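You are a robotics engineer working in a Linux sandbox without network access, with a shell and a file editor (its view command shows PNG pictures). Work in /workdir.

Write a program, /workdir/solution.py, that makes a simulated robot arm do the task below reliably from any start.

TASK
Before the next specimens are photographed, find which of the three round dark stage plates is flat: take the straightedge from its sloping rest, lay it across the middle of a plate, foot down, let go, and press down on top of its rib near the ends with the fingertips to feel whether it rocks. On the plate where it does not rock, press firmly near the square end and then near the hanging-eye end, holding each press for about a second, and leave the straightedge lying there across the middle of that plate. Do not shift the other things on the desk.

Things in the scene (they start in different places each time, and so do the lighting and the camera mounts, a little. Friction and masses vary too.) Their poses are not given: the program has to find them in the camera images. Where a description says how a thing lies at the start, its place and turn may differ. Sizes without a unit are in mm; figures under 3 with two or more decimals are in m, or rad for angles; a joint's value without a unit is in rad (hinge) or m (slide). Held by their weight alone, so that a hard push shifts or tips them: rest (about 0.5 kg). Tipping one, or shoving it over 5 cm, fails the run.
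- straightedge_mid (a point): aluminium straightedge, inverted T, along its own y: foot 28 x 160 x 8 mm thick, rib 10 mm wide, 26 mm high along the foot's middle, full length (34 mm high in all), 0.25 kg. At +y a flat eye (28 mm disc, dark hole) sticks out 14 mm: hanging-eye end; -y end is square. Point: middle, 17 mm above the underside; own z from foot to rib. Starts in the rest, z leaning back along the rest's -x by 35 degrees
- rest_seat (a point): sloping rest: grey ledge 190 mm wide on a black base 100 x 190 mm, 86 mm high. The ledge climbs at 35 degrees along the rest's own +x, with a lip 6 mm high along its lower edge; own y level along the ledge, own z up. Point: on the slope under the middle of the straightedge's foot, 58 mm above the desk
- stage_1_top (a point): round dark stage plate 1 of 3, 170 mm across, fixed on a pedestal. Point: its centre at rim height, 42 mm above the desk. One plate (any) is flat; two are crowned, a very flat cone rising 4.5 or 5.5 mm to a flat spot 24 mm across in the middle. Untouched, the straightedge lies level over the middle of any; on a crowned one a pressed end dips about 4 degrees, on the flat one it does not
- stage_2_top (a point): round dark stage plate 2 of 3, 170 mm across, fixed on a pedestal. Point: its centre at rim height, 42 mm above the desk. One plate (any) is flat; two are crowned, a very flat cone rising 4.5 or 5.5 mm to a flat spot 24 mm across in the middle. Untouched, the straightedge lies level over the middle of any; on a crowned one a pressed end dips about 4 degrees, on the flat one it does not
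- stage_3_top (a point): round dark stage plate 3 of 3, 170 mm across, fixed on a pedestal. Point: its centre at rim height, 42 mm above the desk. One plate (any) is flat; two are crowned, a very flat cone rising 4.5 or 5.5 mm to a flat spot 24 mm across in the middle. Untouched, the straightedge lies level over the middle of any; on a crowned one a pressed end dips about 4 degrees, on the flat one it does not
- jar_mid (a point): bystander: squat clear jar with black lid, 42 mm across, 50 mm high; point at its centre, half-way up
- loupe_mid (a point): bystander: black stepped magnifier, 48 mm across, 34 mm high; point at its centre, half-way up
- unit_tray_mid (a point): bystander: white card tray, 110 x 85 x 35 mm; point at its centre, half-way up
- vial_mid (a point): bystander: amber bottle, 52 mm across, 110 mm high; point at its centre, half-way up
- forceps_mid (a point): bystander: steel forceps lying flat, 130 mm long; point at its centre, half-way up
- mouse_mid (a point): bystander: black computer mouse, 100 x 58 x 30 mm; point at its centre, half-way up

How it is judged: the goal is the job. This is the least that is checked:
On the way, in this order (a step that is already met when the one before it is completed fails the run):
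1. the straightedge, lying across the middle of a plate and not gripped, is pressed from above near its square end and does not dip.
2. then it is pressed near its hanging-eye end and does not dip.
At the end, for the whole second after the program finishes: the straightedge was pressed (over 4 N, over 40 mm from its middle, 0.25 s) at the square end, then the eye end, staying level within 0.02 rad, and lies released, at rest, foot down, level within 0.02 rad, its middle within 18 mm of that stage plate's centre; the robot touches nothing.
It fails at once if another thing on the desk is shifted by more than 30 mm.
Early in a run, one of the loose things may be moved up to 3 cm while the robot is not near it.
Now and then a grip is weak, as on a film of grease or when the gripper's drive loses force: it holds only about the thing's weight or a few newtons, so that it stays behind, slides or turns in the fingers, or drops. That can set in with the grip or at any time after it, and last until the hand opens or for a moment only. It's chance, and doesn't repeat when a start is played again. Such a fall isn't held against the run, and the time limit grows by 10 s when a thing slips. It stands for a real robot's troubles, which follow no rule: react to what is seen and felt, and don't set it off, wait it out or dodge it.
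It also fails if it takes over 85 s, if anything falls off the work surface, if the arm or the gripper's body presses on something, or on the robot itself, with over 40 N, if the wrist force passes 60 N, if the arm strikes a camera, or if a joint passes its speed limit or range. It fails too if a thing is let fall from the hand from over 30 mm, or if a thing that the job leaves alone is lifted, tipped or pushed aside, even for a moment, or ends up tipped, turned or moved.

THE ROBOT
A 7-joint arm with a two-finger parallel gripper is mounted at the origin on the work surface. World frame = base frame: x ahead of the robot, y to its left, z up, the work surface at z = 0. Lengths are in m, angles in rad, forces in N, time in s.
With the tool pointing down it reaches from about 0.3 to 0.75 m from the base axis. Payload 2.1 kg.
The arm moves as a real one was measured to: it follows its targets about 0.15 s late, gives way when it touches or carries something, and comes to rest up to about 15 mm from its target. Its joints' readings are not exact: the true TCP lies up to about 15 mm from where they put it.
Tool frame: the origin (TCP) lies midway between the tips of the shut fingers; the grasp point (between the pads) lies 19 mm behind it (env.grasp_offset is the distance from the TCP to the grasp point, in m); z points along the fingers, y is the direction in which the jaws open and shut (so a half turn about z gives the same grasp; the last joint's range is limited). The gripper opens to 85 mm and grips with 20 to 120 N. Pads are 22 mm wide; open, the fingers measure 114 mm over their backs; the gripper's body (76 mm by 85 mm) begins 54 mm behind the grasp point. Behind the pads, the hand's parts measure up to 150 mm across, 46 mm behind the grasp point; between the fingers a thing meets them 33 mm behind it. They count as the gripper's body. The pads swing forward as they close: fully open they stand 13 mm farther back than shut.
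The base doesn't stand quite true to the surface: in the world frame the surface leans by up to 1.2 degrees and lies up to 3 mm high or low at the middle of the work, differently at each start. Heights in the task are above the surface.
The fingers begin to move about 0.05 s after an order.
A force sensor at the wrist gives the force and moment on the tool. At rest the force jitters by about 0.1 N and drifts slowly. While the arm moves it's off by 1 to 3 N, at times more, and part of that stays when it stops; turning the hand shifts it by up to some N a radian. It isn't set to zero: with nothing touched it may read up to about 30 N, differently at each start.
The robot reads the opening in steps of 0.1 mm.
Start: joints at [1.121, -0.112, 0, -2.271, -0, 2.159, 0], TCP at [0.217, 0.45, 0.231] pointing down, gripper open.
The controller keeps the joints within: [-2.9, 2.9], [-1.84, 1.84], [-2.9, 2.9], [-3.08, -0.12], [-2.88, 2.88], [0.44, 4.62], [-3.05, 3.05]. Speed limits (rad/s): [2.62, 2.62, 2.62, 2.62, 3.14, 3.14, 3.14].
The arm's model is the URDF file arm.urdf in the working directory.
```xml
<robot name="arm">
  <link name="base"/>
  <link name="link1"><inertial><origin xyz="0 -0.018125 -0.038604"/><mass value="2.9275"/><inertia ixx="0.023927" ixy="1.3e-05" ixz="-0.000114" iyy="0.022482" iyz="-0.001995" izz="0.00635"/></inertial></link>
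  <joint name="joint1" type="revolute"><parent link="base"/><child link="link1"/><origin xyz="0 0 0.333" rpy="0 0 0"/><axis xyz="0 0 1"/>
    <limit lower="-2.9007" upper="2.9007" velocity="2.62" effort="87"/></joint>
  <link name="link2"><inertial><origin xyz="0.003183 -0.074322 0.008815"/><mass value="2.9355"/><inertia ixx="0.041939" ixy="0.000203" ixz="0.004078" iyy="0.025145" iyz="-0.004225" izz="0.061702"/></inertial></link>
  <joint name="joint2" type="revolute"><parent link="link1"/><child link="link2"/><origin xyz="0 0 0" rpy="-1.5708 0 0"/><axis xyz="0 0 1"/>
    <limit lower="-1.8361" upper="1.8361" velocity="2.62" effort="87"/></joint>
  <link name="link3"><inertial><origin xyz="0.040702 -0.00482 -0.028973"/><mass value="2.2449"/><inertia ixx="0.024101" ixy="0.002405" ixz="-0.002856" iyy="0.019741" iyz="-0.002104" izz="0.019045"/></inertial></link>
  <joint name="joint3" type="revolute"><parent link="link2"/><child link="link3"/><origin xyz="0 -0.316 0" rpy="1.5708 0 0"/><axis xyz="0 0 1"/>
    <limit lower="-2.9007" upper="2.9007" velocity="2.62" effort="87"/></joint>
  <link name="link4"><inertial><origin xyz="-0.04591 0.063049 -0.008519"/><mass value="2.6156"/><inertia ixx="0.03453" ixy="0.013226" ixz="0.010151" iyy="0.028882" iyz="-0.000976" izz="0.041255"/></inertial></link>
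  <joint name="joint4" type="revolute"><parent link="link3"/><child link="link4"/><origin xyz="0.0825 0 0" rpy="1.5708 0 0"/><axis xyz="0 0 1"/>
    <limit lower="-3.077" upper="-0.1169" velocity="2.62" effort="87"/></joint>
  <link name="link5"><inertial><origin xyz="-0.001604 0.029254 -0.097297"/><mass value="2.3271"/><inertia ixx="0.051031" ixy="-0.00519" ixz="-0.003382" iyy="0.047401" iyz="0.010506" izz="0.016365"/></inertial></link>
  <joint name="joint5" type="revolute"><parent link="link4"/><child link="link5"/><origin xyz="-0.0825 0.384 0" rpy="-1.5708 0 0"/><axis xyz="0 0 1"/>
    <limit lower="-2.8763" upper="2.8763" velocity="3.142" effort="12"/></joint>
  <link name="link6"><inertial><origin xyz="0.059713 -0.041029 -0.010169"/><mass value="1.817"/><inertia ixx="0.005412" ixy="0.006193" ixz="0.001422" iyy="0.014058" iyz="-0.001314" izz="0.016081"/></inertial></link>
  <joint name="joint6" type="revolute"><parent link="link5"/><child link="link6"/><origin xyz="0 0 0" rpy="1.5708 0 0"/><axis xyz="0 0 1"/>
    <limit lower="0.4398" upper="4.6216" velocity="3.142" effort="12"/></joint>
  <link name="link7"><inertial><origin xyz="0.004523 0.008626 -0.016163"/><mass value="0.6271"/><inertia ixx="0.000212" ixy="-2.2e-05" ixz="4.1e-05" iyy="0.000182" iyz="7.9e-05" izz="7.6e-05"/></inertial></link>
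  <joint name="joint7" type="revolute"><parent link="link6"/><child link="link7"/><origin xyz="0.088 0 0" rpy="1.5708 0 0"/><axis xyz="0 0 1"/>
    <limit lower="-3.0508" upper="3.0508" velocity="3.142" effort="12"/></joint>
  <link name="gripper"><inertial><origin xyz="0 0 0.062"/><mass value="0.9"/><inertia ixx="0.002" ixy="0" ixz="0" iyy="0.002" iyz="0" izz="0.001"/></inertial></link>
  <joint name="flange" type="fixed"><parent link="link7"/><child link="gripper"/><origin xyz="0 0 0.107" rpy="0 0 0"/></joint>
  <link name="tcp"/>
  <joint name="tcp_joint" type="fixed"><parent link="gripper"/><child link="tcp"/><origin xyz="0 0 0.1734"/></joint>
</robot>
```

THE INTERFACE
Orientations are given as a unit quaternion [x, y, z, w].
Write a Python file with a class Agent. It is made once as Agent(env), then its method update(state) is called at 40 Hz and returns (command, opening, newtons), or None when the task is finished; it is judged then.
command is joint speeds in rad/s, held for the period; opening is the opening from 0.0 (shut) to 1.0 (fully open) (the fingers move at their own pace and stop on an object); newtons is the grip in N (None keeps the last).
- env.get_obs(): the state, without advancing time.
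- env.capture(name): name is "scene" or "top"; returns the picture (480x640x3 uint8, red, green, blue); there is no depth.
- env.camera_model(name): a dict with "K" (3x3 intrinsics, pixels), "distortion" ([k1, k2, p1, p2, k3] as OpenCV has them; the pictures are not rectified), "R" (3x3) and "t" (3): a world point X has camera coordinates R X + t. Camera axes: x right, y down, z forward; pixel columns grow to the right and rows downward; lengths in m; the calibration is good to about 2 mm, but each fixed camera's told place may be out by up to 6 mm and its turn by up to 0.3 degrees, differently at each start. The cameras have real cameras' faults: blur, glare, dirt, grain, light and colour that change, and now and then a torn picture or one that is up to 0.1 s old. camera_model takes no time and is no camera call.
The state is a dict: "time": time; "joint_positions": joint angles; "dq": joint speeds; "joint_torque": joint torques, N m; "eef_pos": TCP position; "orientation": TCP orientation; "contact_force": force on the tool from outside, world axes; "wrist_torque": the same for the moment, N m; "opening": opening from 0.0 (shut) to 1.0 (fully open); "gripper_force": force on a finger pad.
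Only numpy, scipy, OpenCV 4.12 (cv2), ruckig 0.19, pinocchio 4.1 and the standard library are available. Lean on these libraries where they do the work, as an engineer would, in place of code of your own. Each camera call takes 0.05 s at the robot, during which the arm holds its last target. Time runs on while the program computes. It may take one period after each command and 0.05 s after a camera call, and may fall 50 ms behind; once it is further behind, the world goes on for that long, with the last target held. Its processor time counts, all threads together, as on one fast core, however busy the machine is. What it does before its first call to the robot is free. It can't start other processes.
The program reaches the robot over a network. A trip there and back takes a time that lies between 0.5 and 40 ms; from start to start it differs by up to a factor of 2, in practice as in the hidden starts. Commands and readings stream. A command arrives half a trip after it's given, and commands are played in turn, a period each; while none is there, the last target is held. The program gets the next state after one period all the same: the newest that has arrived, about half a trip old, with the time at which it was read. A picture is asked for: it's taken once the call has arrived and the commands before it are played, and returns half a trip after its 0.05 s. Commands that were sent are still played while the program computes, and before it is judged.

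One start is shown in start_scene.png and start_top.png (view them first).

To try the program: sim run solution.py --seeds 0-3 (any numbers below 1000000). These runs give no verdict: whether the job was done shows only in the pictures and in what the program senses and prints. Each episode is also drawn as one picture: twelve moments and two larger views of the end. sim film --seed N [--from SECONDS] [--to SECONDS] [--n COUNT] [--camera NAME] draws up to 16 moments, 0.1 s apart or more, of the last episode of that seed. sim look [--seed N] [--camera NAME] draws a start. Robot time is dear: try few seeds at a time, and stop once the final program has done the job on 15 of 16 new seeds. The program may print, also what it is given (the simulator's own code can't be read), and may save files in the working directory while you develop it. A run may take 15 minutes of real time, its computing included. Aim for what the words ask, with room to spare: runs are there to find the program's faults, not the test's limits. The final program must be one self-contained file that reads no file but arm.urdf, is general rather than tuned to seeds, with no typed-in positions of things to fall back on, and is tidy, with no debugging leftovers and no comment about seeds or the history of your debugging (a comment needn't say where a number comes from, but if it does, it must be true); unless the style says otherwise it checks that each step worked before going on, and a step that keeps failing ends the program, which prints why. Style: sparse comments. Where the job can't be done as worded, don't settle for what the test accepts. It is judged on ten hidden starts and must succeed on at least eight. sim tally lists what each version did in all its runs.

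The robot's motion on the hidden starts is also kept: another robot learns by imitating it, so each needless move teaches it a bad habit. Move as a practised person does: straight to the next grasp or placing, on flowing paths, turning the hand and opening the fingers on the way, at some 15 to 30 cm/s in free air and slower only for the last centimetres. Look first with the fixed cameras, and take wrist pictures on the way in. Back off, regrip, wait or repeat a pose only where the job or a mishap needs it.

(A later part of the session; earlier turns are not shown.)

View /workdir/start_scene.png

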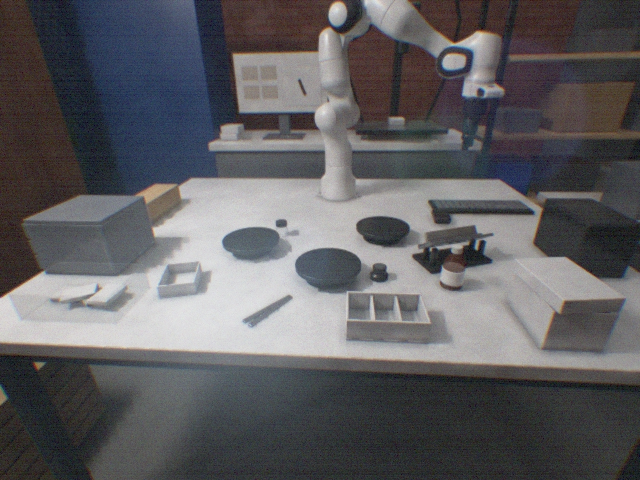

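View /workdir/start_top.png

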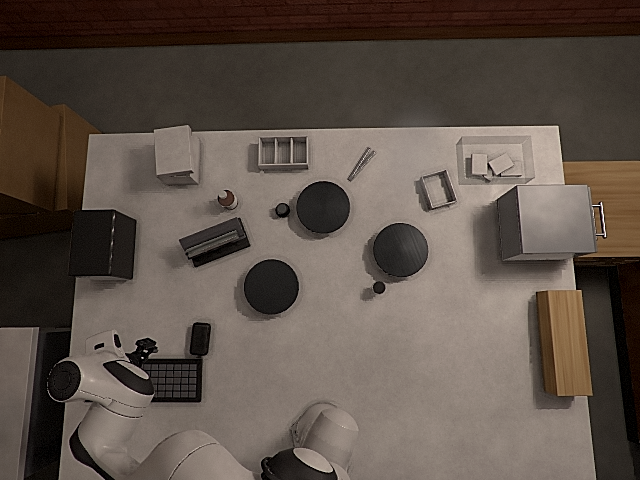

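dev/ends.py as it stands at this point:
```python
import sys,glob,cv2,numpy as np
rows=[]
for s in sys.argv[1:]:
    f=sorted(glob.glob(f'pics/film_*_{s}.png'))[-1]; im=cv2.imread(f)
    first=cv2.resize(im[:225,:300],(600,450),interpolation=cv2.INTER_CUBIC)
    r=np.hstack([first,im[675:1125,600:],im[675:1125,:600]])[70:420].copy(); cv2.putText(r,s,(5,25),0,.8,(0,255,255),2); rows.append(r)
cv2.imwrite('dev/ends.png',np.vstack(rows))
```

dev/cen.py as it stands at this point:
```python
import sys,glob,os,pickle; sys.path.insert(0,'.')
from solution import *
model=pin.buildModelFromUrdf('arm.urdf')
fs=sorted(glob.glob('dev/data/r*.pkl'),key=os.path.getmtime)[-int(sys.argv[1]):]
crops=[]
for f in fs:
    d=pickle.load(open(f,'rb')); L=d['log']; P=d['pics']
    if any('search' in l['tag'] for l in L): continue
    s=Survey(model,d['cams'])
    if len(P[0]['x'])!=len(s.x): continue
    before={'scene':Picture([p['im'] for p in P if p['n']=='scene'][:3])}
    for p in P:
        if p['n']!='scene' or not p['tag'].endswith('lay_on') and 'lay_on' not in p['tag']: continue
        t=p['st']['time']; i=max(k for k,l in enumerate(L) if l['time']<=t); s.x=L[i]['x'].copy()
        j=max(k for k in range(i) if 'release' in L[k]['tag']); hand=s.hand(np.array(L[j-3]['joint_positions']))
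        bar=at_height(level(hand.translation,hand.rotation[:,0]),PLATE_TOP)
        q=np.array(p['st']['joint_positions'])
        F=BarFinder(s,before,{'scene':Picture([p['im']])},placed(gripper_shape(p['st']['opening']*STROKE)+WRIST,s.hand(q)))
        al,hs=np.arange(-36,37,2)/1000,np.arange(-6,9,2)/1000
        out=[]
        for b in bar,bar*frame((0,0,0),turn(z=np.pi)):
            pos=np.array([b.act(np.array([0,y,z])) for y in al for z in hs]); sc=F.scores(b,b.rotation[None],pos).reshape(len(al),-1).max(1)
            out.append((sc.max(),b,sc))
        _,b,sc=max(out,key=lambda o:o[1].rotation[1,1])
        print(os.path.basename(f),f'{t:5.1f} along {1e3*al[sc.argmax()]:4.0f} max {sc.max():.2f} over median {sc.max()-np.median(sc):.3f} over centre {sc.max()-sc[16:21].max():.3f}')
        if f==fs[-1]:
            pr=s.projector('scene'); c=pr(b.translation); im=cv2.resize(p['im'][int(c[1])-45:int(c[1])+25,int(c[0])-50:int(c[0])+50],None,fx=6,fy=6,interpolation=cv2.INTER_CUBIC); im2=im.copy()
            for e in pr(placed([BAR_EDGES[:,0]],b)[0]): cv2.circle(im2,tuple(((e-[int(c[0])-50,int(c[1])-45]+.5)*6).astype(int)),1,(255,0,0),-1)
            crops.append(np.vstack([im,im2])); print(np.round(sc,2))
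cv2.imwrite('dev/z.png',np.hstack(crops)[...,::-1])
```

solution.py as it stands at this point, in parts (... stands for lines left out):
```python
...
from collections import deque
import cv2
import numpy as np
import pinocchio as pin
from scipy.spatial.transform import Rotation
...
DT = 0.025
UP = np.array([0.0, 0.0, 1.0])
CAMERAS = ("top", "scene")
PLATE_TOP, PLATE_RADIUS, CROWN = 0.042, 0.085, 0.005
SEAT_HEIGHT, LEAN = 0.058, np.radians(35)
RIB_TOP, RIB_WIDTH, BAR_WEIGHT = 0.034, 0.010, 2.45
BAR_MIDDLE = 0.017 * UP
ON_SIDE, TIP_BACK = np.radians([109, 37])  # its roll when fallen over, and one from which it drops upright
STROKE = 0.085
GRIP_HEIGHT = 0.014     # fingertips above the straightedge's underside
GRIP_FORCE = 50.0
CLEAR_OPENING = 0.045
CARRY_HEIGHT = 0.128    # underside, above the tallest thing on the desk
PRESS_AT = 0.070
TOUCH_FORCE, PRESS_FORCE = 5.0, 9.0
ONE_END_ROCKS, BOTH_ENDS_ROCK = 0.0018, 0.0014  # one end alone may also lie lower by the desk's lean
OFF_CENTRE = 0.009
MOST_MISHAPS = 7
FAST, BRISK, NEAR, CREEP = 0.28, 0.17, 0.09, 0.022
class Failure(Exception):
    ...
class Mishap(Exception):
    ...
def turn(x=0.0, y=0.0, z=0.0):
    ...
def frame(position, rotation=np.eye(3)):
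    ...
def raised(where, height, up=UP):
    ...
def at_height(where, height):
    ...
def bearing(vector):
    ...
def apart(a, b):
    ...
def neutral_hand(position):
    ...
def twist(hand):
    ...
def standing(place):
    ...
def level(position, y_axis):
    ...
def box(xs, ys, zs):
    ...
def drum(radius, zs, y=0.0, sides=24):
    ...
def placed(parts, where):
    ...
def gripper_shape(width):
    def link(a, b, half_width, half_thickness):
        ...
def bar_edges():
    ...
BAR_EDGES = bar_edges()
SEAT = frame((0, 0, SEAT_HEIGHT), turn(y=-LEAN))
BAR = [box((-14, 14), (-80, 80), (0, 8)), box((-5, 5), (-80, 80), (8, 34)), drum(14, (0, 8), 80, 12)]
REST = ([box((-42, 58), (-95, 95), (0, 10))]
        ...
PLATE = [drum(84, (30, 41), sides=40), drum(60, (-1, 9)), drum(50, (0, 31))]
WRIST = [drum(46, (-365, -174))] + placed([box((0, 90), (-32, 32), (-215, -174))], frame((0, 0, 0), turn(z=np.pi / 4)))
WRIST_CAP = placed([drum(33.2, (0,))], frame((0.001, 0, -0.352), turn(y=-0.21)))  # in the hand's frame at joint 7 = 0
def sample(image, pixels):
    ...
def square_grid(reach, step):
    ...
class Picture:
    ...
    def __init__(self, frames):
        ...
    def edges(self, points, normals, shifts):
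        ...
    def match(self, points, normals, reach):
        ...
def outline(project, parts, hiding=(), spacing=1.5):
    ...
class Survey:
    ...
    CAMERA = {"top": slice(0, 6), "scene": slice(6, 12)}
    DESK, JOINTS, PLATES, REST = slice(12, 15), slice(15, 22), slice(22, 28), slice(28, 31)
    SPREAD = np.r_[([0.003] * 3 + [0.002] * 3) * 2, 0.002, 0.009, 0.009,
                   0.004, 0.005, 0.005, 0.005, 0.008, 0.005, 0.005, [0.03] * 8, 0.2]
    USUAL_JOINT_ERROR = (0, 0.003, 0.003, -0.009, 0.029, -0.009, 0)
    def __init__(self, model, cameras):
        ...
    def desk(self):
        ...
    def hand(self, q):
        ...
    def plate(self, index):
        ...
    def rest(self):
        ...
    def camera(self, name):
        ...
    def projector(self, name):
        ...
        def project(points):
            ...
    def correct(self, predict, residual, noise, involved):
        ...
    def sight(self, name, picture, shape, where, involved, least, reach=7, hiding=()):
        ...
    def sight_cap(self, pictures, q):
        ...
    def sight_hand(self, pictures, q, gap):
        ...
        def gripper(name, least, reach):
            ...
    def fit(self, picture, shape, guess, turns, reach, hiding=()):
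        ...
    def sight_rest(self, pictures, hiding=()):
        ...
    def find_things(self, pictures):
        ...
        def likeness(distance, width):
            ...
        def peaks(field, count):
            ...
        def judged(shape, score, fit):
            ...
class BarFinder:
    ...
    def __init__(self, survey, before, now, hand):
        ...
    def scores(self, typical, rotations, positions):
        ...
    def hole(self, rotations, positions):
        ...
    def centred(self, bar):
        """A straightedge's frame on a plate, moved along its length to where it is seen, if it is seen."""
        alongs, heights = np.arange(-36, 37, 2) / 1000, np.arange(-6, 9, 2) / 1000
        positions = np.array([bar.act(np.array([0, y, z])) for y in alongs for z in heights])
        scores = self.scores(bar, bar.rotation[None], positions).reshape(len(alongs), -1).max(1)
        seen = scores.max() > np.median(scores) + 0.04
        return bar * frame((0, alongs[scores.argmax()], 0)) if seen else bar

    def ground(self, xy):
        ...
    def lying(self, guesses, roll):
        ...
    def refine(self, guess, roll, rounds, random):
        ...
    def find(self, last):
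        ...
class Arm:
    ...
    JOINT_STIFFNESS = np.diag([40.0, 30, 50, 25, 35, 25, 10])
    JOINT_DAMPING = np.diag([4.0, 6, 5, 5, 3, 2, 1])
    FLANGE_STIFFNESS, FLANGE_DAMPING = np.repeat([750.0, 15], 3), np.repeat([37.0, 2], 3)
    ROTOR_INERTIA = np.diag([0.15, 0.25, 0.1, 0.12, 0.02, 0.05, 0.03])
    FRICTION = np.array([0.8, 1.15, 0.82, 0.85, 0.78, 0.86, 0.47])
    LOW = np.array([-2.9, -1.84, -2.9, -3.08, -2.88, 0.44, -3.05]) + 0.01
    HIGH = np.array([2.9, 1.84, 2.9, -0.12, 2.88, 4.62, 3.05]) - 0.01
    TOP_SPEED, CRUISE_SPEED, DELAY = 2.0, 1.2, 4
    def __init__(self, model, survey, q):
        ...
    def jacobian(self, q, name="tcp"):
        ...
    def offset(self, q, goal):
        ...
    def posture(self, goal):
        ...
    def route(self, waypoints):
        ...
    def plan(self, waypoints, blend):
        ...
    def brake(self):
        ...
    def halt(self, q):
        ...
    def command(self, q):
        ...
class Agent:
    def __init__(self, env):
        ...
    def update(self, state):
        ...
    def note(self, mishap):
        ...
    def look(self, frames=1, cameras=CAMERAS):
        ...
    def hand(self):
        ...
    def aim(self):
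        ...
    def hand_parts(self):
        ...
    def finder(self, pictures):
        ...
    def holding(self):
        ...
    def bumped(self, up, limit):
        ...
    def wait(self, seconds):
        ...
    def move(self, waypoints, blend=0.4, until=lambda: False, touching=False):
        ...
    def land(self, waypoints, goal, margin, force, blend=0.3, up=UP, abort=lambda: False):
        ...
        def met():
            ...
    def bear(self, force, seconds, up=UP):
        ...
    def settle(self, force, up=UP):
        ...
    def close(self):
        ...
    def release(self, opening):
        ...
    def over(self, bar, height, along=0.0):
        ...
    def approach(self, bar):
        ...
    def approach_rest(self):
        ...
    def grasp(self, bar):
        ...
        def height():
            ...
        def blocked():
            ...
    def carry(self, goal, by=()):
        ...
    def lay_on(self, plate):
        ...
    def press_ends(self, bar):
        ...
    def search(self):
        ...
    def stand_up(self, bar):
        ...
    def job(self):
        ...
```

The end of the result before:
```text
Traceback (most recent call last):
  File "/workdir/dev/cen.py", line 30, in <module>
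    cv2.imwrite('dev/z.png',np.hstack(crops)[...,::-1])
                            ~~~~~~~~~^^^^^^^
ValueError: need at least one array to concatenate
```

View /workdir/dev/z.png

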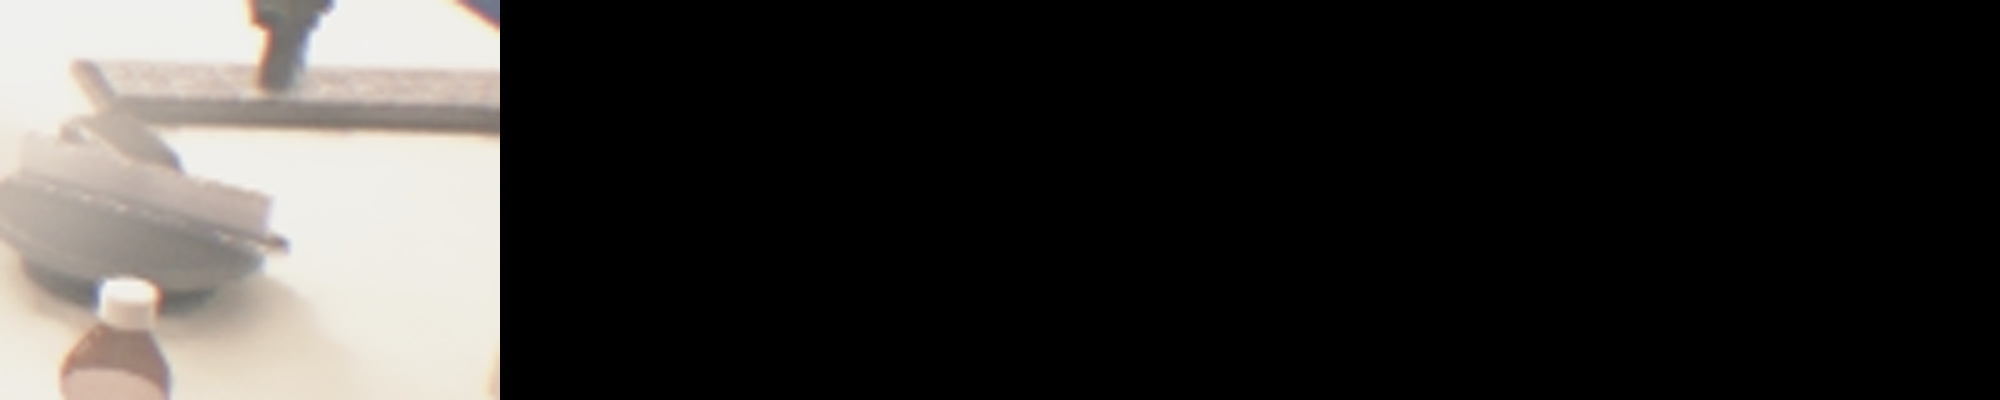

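```bash
cd /workdir && python3 - <<'E'
s=open('dev/cen.py').read()
s=s.replace("if p['n']!='scene' or not p['tag'].endswith('lay_on') and 'lay_on' not in p['tag']: continue","if p['n']!='scene': continue")
s=s.replace("s.x=L[i]['x'].copy()\n","s.x=L[i]['x'].copy()\n        if not L[i-1]['tag'].endswith('lay_on/wait'): continue\n")
open('dev/cen.py','w').write(s)
E
python3 dev/cen.py 36
```

View /workdir/dev/z.png

```text
r80491_0.pkl   8.7 along    0 max 0.39 over median 0.110 over centre 0.000
r40223_0.pkl  11.2 along    2 max 0.65 over median 0.122 over centre 0.000
r40223_0.pkl  18.5 along    0 max 0.60 over median 0.102 over centre 0.000
r40223_0.pkl  27.4 along   -2 max 0.59 over median 0.073 over centre 0.000
r17595_0.pkl   8.3 along    2 max 0.60 over median 0.087 over centre 0.000
r17595_0.pkl  16.5 along    4 max 0.70 over median 0.115 over centre 0.000
r17595_0.pkl  24.6 along   -2 max 0.57 over median 0.084 over centre 0.000
r36805_0.pkl   8.1 along    4 max 0.62 over median 0.134 over centre 0.000
r30326_0.pkl   8.0 along    2 max 0.70 over median 0.178 over centre 0.000
r30326_0.pkl  16.4 along    8 max 0.68 over median 0.146 over centre 0.025
r30326_0.pkl  27.3 along   -4 max 0.59 over median 0.133 over centre 0.000
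r94518_0.pkl   8.7 along    2 max 0.70 over median 0.152 over centre 0.000
r19240_0.pkl  11.6 along    0 max 0.62 over median 0.103 over centre 0.000
r94427_0.pkl   8.8 along   -2 max 0.54 over median 0.085 over centre 0.000
r94427_0.pkl  16.8 along   -2 max 0.52 over median 0.061 over centre 0.000
r19240_1.pkl  11.8 along    4 max 0.57 over median 0.097 over centre 0.000
r36805_1.pkl  10.2 along    8 max 0.63 over median 0.162 over centre 0.028
r36805_1.pkl  13.3 along    0 max 0.63 over median 0.159 over centre 0.000
r40223_1.pkl  11.1 along    2 max 0.65 over median 0.108 over centre 0.000
r40223_1.pkl  20.7 along    0 max 0.58 over median 0.110 over centre 0.000
r40223_1.pkl  29.8 along   -2 max 0.59 over median 0.079 over centre 0.000
r36805_3.pkl   9.4 along    2 max 0.60 over median 0.112 over centre 0.000
r19240_3.pkl  14.0 along   -4 max 0.59 over median 0.124 over centre 0.000
r36805_4.pkl   7.7 along    4 max 0.63 over median 0.129 over centre 0.000
r36805_4.pkl  11.4 along    2 max 0.62 over median 0.123 over centre 0.000
r24611_0.pkl  10.4 along  -10 max 0.44 over median 0.067 over centre 0.002
[0.36 0.36 0.37 0.37 0.37 0.37 0.38 0.39 0.4  0.42 0.43 0.44 0.44 0.44
 0.44 0.44 0.44 0.43 0.42 0.41 0.41 0.41 0.4  0.39 0.38 0.38 0.37 0.36
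 0.36 0.35 0.35 0.34 0.34 0.33 0.32 0.32 0.31]
r24611_0.pkl  18.0 along    8 max 0.50 over median 0.108 over centre 0.047
[0.33 0.34 0.34 0.35 0.35 0.35 0.35 0.36 0.37 0.38 0.38 0.39 0.4  0.39
 0.39 0.4  0.42 0.43 0.44 0.45 0.46 0.49 0.5  0.49 0.46 0.44 0.44 0.43
 0.43 0.43 0.42 0.4  0.39 0.39 0.38 0.38 0.37]
r24611_0.pkl  26.6 along    2 max 0.30 over median 0.075 over centre 0.000
[0.18 0.18 0.18 0.19 0.19 0.2  0.2  0.21 0.21 0.22 0.22 0.23 0.23 0.23
 0.23 0.24 0.24 0.26 0.29 0.3  0.29 0.27 0.25 0.24 0.24 0.23 0.23 0.23
 0.22 0.22 0.22 0.22 0.22 0.21 0.21 0.21 0.2 ]
```

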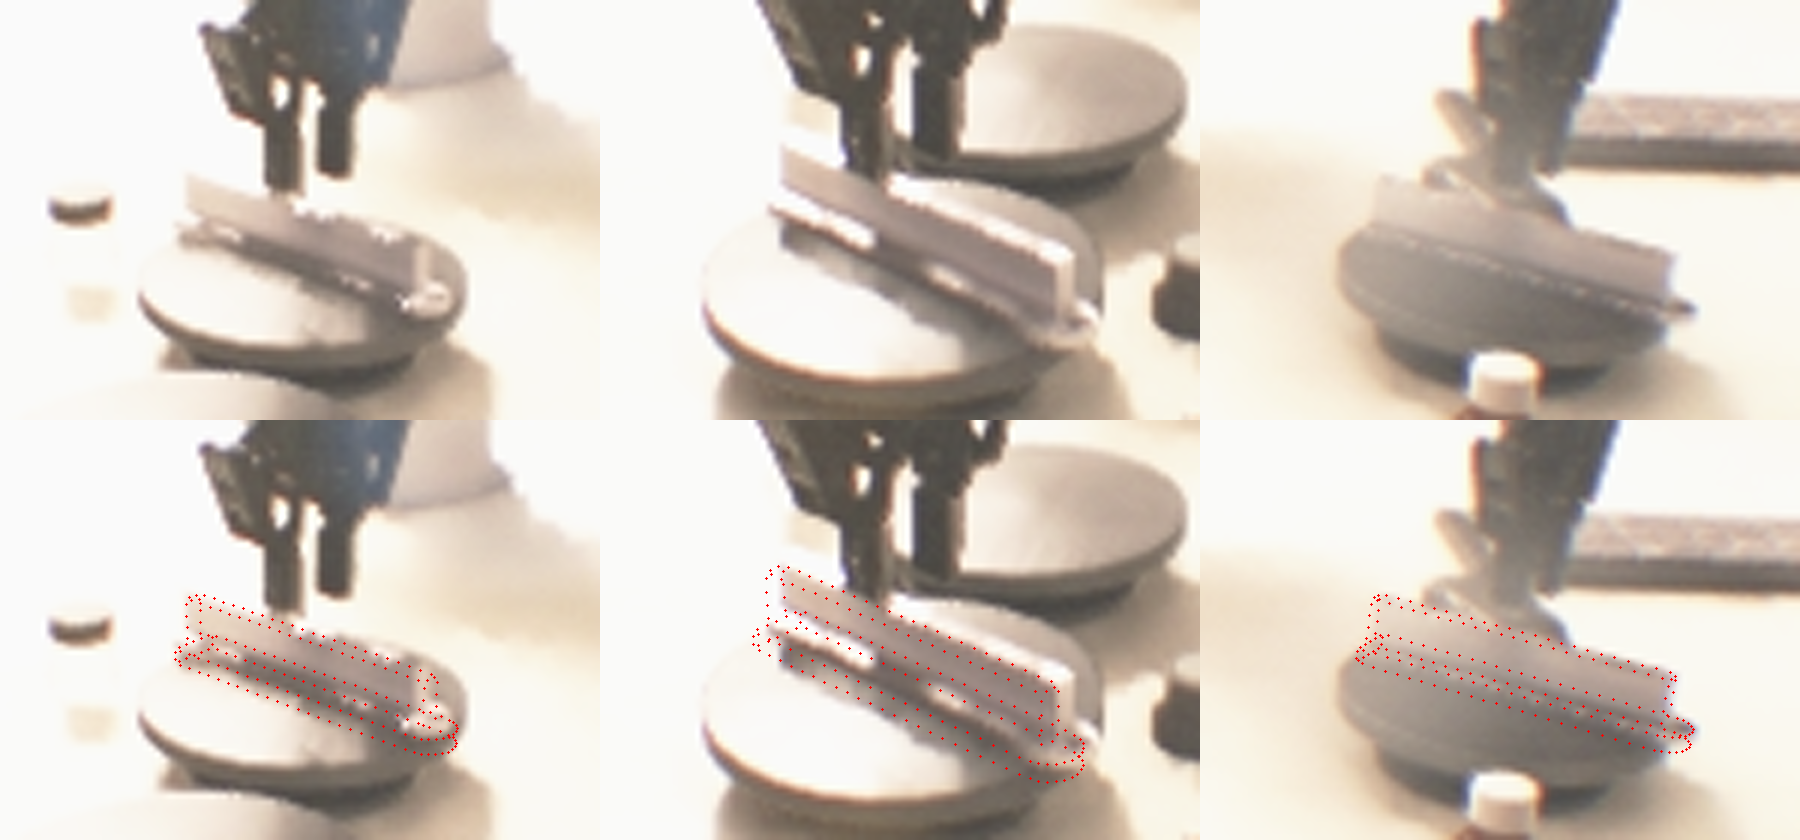

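```bash
cd /workdir && python3 - <<'E'
s=open('solution.py').read()
a='''        return bar * frame((0, alongs[scores.argmax()], 0)) if seen else bar
'''
b='''        nearest_good = (scores - 1.5 * abs(alongs)).argmax()
        return bar * frame((0, alongs[nearest_good], 0)) if seen else bar
'''
assert s.count(a)==1; open('solution.py','w').write(s.replace(a,b))
s=open('dev/cen.py').read()
s=s.replace("along {1e3*al[sc.argmax()]:4.0f}","along {1e3*al[sc.argmax()]:4.0f} -> {1e3*al[(sc-1.5*abs(al)).argmax()]:4.0f}")
s=s.replace("        print(os.path.basename(f)","""        far=[]
        for dy in -.028,-.016,.016,.028:
            b2=b*frame((0,dy,0)); pos=np.array([b2.act(np.array([0,y,z])) for y in al for z in hs]); s2=F.scores(b2,b2.rotation[None],pos).reshape(len(al),-1).max(1)
            far.append(round(1e3*(dy+al[(s2-1.5*abs(al)).argmax()])))
        print(far,os.path.basename(f)""").replace("; print(np.round(sc,2))","")
open('dev/cen.py','w').write(s)
E
python3 dev/cen.py 36 | cut -c1-80
```

```text
[0, 0, 0, 0] r80491_0.pkl   8.7 along    0 ->    0 max 0.39 over median 0.110 ov
[2, 2, 2, 2] r40223_0.pkl  11.2 along    2 ->    2 max 0.65 over median 0.122 ov
[0, 0, 0, 0] r40223_0.pkl  18.5 along    0 ->    0 max 0.60 over median 0.102 ov
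[-4, -2, -2, -2] r40223_0.pkl  27.4 along   -2 ->   -2 max 0.59 over median 0.07
[2, 2, 2, 2] r17595_0.pkl   8.3 along    2 ->    2 max 0.60 over median 0.087 ov
[4, 4, 4, 4] r17595_0.pkl  16.5 along    4 ->    4 max 0.70 over median 0.115 ov
[-2, -2, 0, 0] r17595_0.pkl  24.6 along   -2 ->    0 max 0.57 over median 0.084 
[4, 4, 4, 4] r36805_0.pkl   8.1 along    4 ->    4 max 0.62 over median 0.134 ov
[2, 2, 2, 2] r30326_0.pkl   8.0 along    2 ->    2 max 0.70 over median 0.178 ov
[8, 8, 8, 8] r30326_0.pkl  16.4 along    8 ->    8 max 0.68 over median 0.146 ov
[-4, -4, -4, -4] r30326_0.pkl  27.3 along   -4 ->   -4 max 0.59 over median 0.13
[2, 2, 2, 2] r94518_0.pkl   8.7 along    2 ->    2 max 0.70 over median 0.152 ov
[0, 0, 0, 0] r19240_0.pkl  11.6 along    0 ->    0 max 0.62 over median 0.103 ov
[-2, -2, -2, -2] r94427_0.pkl   8.8 along   -2 ->   -2 max 0.54 over median 0.08
[-2, -2, -2, -2] r94427_0.pkl  16.8 along   -2 ->   -2 max 0.52 over median 0.06
[4, 4, 4, 4] r19240_1.pkl  11.8 along    4 ->    4 max 0.57 over median 0.097 ov
[6, 6, 8, 8] r36805_1.pkl  10.2 along    8 ->    6 max 0.63 over median 0.162 ov
[-2, -2, 0, 0] r36805_1.pkl  13.3 along    0 ->    0 max 0.63 over median 0.159 
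[0, 0, 2, 2] r40223_1.pkl  11.1 along    2 ->    0 max 0.65 over median 0.108 ov
[0, 0, 0, 0] r40223_1.pkl  20.7 along    0 ->    0 max 0.58 over median 0.110 ov
[-2, -2, -2, -2] r40223_1.pkl  29.8 along   -2 ->   -2 max 0.59 over median 0.07
[2, 2, 2, 2] r36805_3.pkl   9.4 along    2 ->    2 max 0.60 over median 0.112 ov
[-6, -6, -2, -4] r19240_3.pkl  14.0 along   -4 ->   -2 max 0.59 over median 0.12
[4, 4, 4, 4] r36805_4.pkl   7.7 along    4 ->    4 max 0.63 over median 0.129 ov
[2, 2, 2, 2] r36805_4.pkl  11.4 along    2 ->    2 max 0.62 over median 0.123 ov
[-12, -12, -4, -4] r24611_0.pkl  10.4 along  -10 ->   -4 max 0.44 over median 0.
[8, 8, 8, 8] r24611_0.pkl  18.0 along    8 ->    8 max 0.50 over median 0.108 ov
[2, 2, 2, 2] r24611_0.pkl  26.6 along    2 ->    2 max 0.30 over median 0.075 ov
```

```bash
cd /workdir && md5sum solution.py && sim run solution.py --seeds 300-303 | grep -v drawn && python3 dev/ends.py 300 301 302 303
```

View /workdir/dev/ends.png

```text
e64a6bd57052ff0cc2816355703c5399  solution.py
seed 300: ran (24.36 s, 0.19 s of it while the program computed)
  peaks (forces smoothed over 0.04 s; joint_speed as a share of its limit): {'wrist_N': 9.22, 'joint_speed': 0.44}
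  printed:
    The plate at (0.47, -0.01) is crowned: dip 3.2 mm.
    The plate at (0.68, -0.06) is flat: dip 0.2 mm.
seed 301: ran (32.33 s, 0.17 s of it while the program computed)
  peaks (forces smoothed over 0.04 s; joint_speed as a share of its limit): {'wrist_N': 11.78, 'joint_speed': 0.39}
  printed:
    The plate at (0.44, 0.09) is crowned: dip 3.7 mm.
    The plate at (0.55, -0.15) is crowned: dip 4.0 mm.
    The plate at (0.37, -0.41) is flat: dip 0.1 mm.
seed 302: ran (27.62 s, 0.23 s of it while the program computed)
  peaks (forces smoothed over 0.04 s; joint_speed as a share of its limit): {'wrist_N': 9.32, 'joint_speed': 0.37}
  printed:
    The plate at (0.71, -0.08) is crowned: dip 4.5 mm.
    The plate at (0.57, 0.16) is flat: dip 0.2 mm.
seed 303: ran (26.55 s, 0.18 s of it while the program computed)
  peaks (forces smoothed over 0.04 s; joint_speed as a share of its limit): {'wrist_N': 8.88, 'joint_speed': 0.39}
  printed:
    The plate at (0.46, -0.01) is crowned: dip 3.7 mm.
    The plate at (0.63, -0.23) is flat: dip 0.2 mm.
4 run
```

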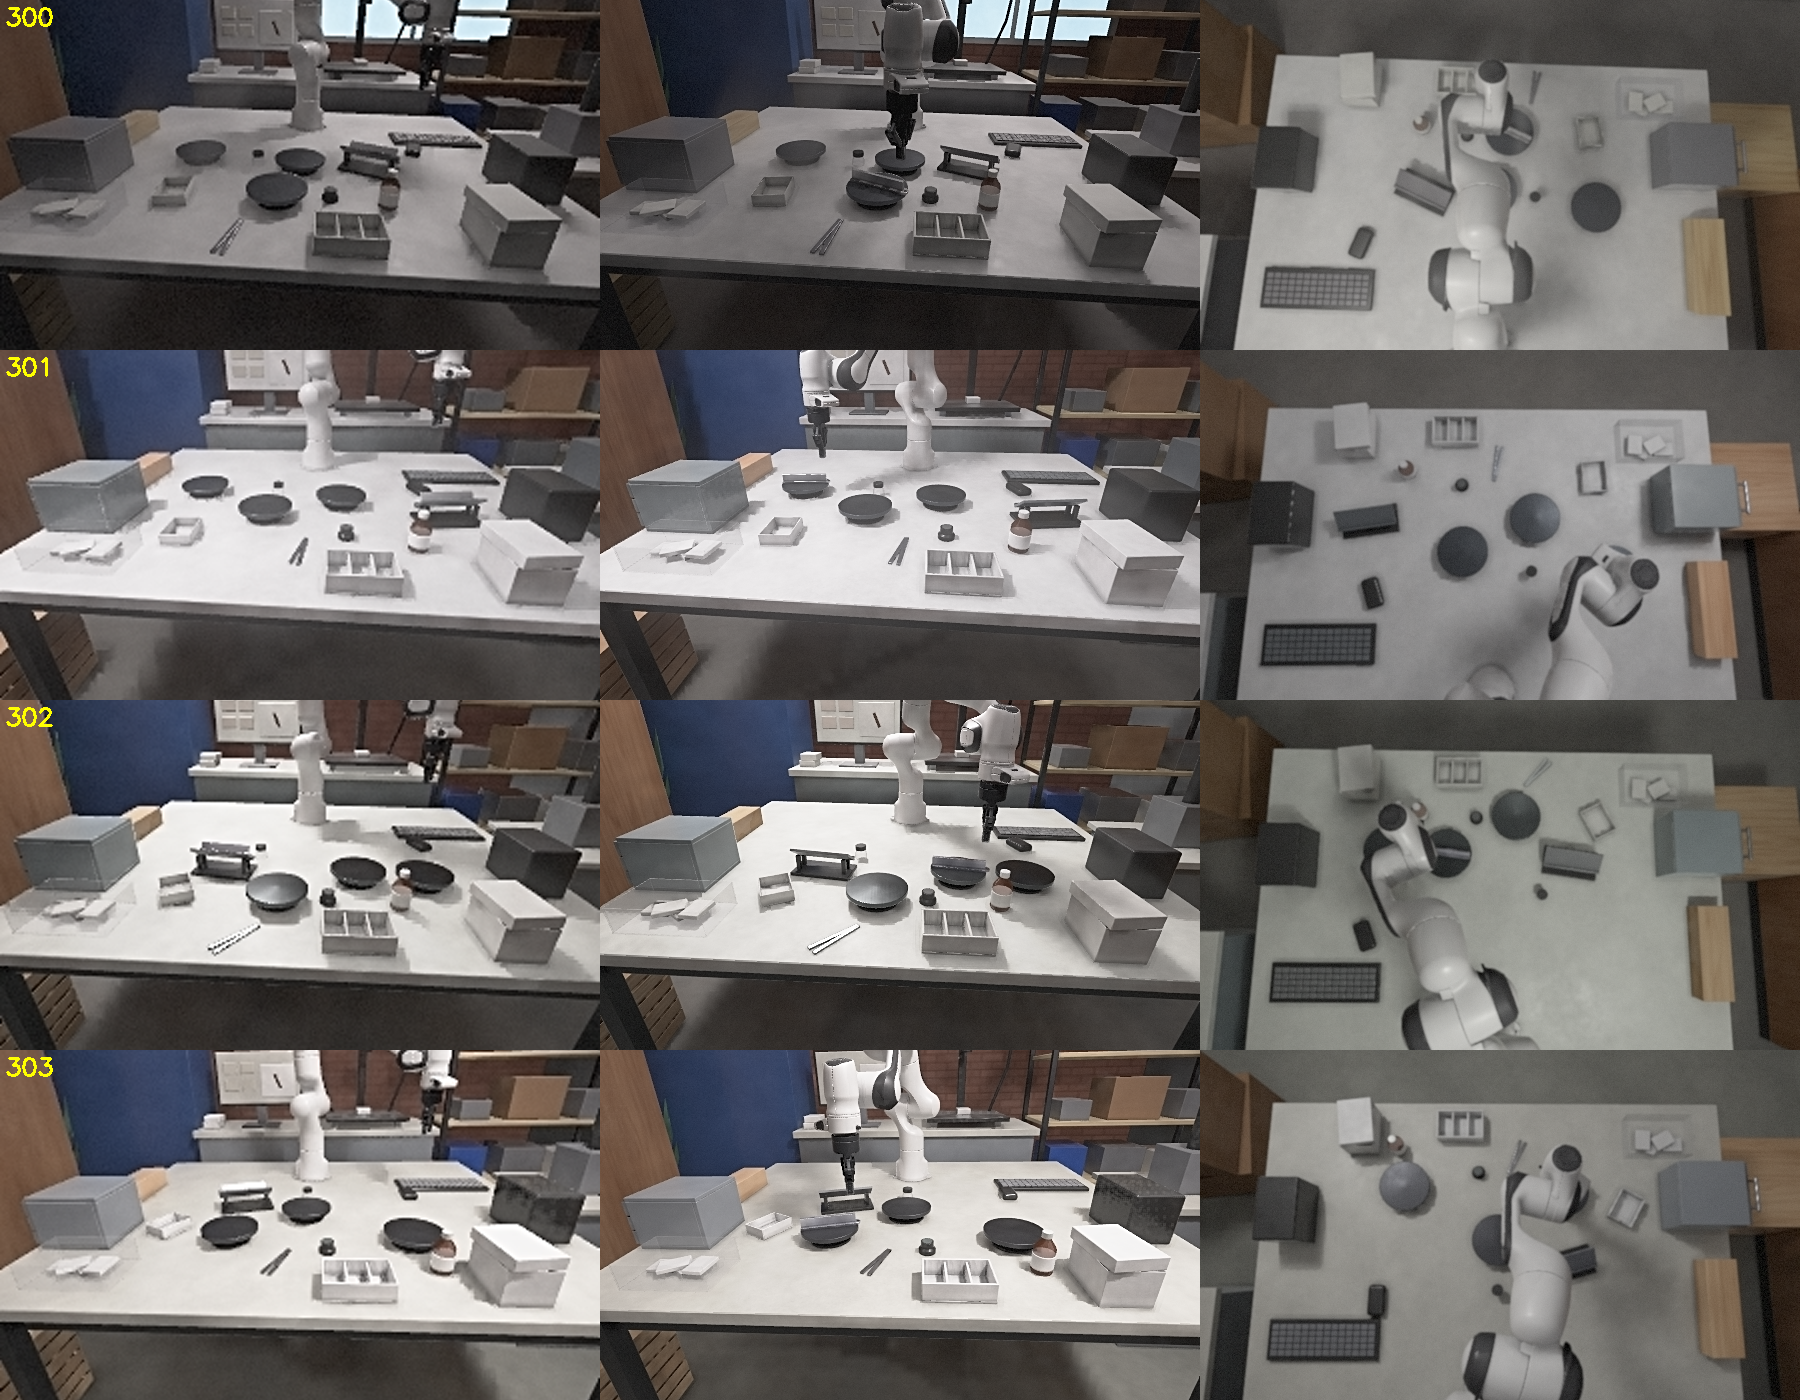

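```bash
cd /workdir && sim run solution.py --seeds 304-307 | grep -v drawn && python3 dev/ends.py 304 305 306 307
```

View /workdir/dev/ends.png

```text
seed 304: ran (19.8 s, 0.23 s of it while the program computed)
  peaks (forces smoothed over 0.04 s; joint_speed as a share of its limit): {'wrist_N': 9.0, 'joint_speed': 0.39}
  printed:
    The plate at (0.51, -0.21) is flat: dip 0.1 mm.
seed 305: ran (32.71 s, 0.23 s of it while the program computed)
  peaks (forces smoothed over 0.04 s; joint_speed as a share of its limit): {'wrist_N': 9.64, 'joint_speed': 0.39}
  printed:
    The plate at (0.53, -0.03) is crowned: dip 3.8 mm.
    The plate at (0.63, -0.27) is crowned: dip 2.9 mm.
    The plate at (0.44, -0.40) is flat: dip 0.2 mm.
seed 306: ran (19.64 s, 0.22 s of it while the program computed)
  peaks (forces smoothed over 0.04 s; joint_speed as a share of its limit): {'wrist_N': 9.2, 'joint_speed': 0.39}
  printed:
    The plate at (0.61, -0.15) is flat: dip 0.2 mm.
seed 307: ran (18.72 s, 0.23 s of it while the program computed)
  peaks (forces smoothed over 0.04 s; joint_speed as a share of its limit): {'wrist_N': 9.08, 'joint_speed': 0.39}
  printed:
    The plate at (0.54, -0.27) is flat: dip 0.1 mm.
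4 run
```

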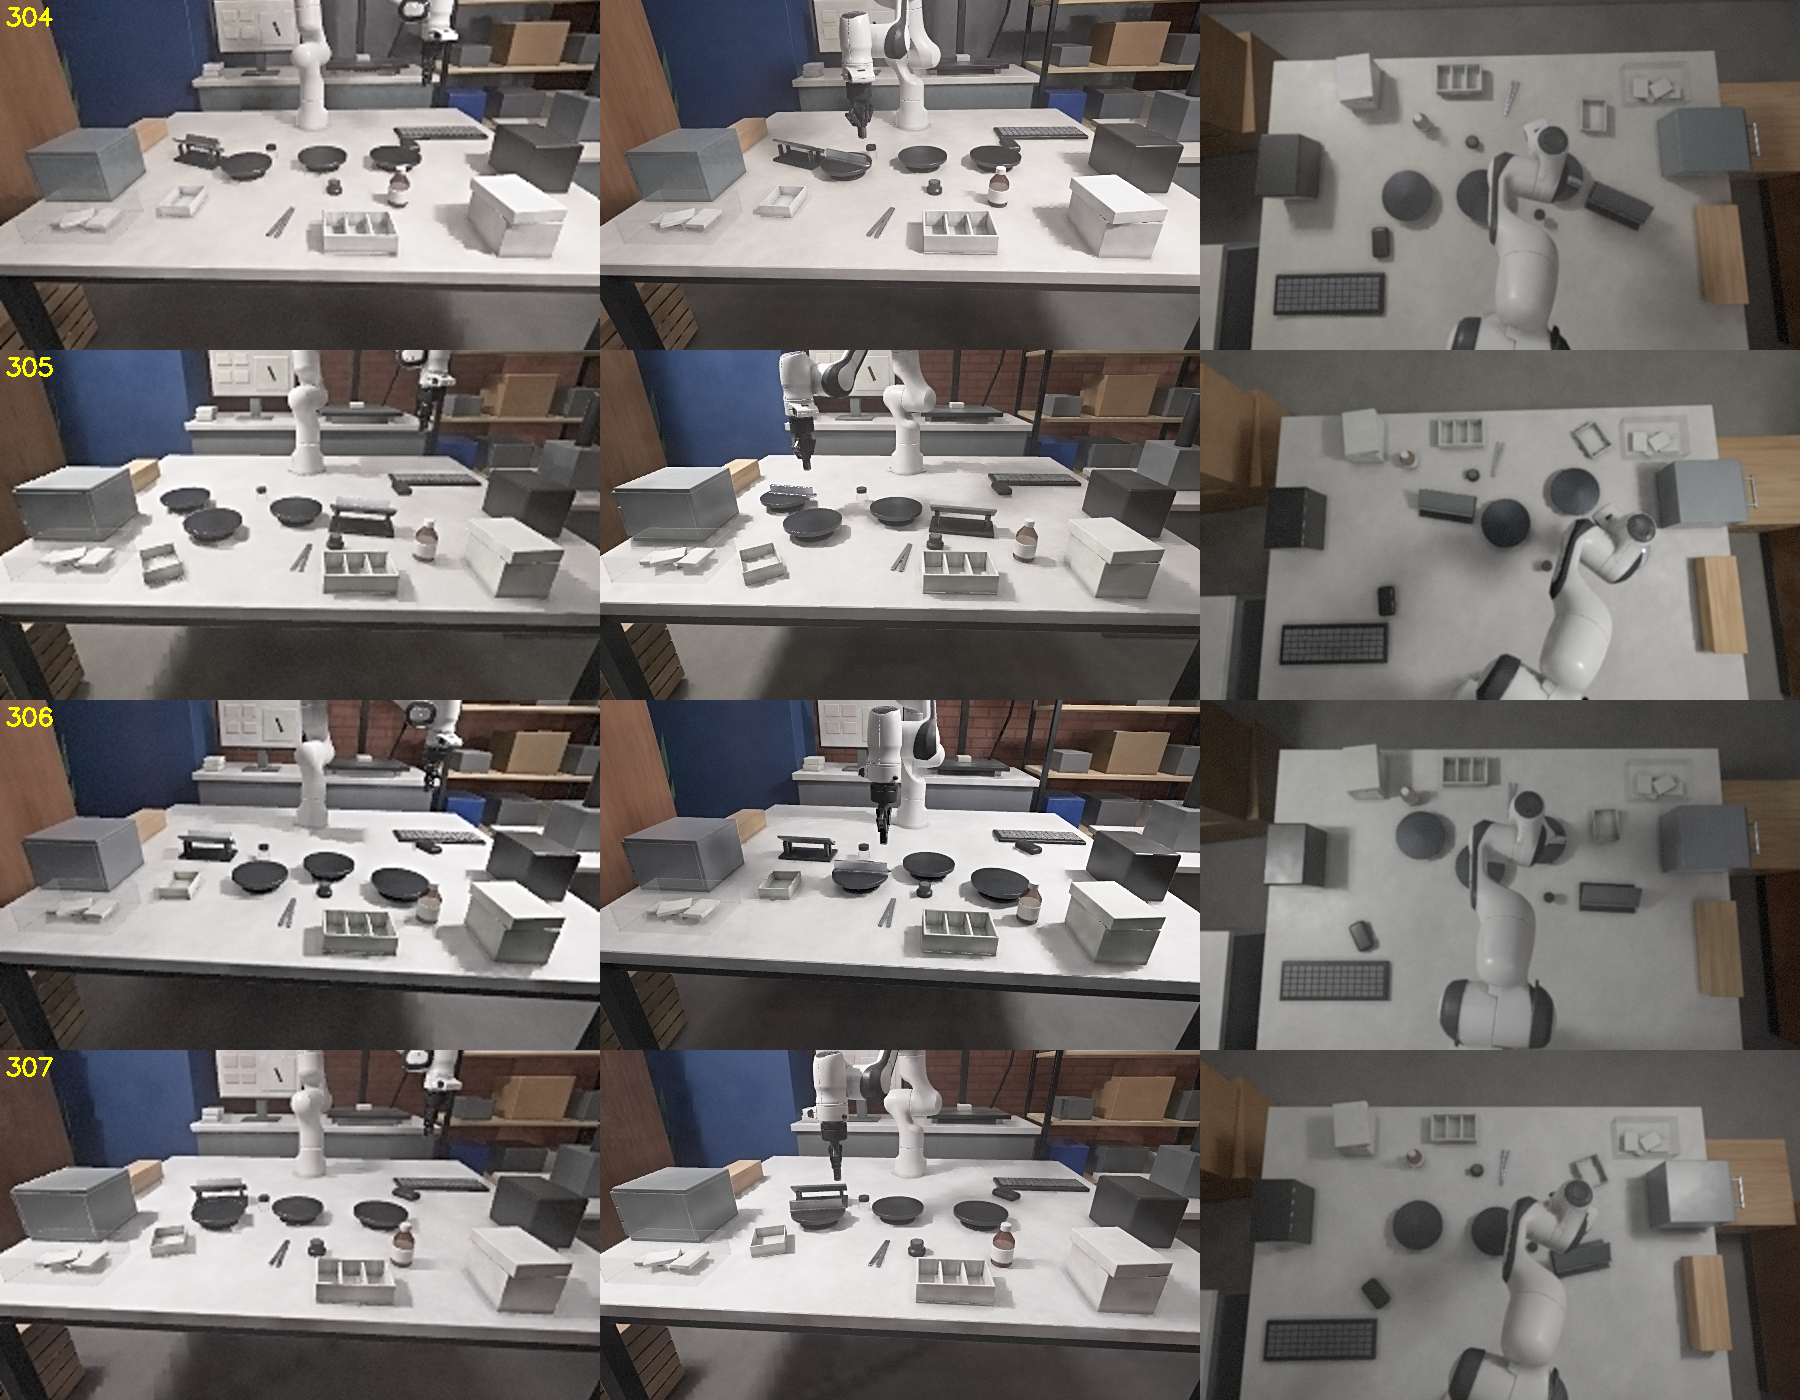

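```bash
cd /workdir && sim film --seed 305 --from 32 --to 32.7 --n 1 --camera scene; python3 - <<'E'
import cv2,glob,numpy as np
im=cv2.imread(sorted(glob.glob('pics/film_*_305.png'))[0]); print(sorted(glob.glob('pics/*305*')))
c=im[675+70+95:675+70+175,740:840]; cv2.imwrite('dev/z.png',cv2.resize(c,None,fx=10,fy=10,interpolation=cv2.INTER_CUBIC))
E
```

View /workdir/dev/z.png

```text
picture: /workdir/pics/part_0_305.png
['pics/film_104_305.png', 'pics/part_0_305.png']
```

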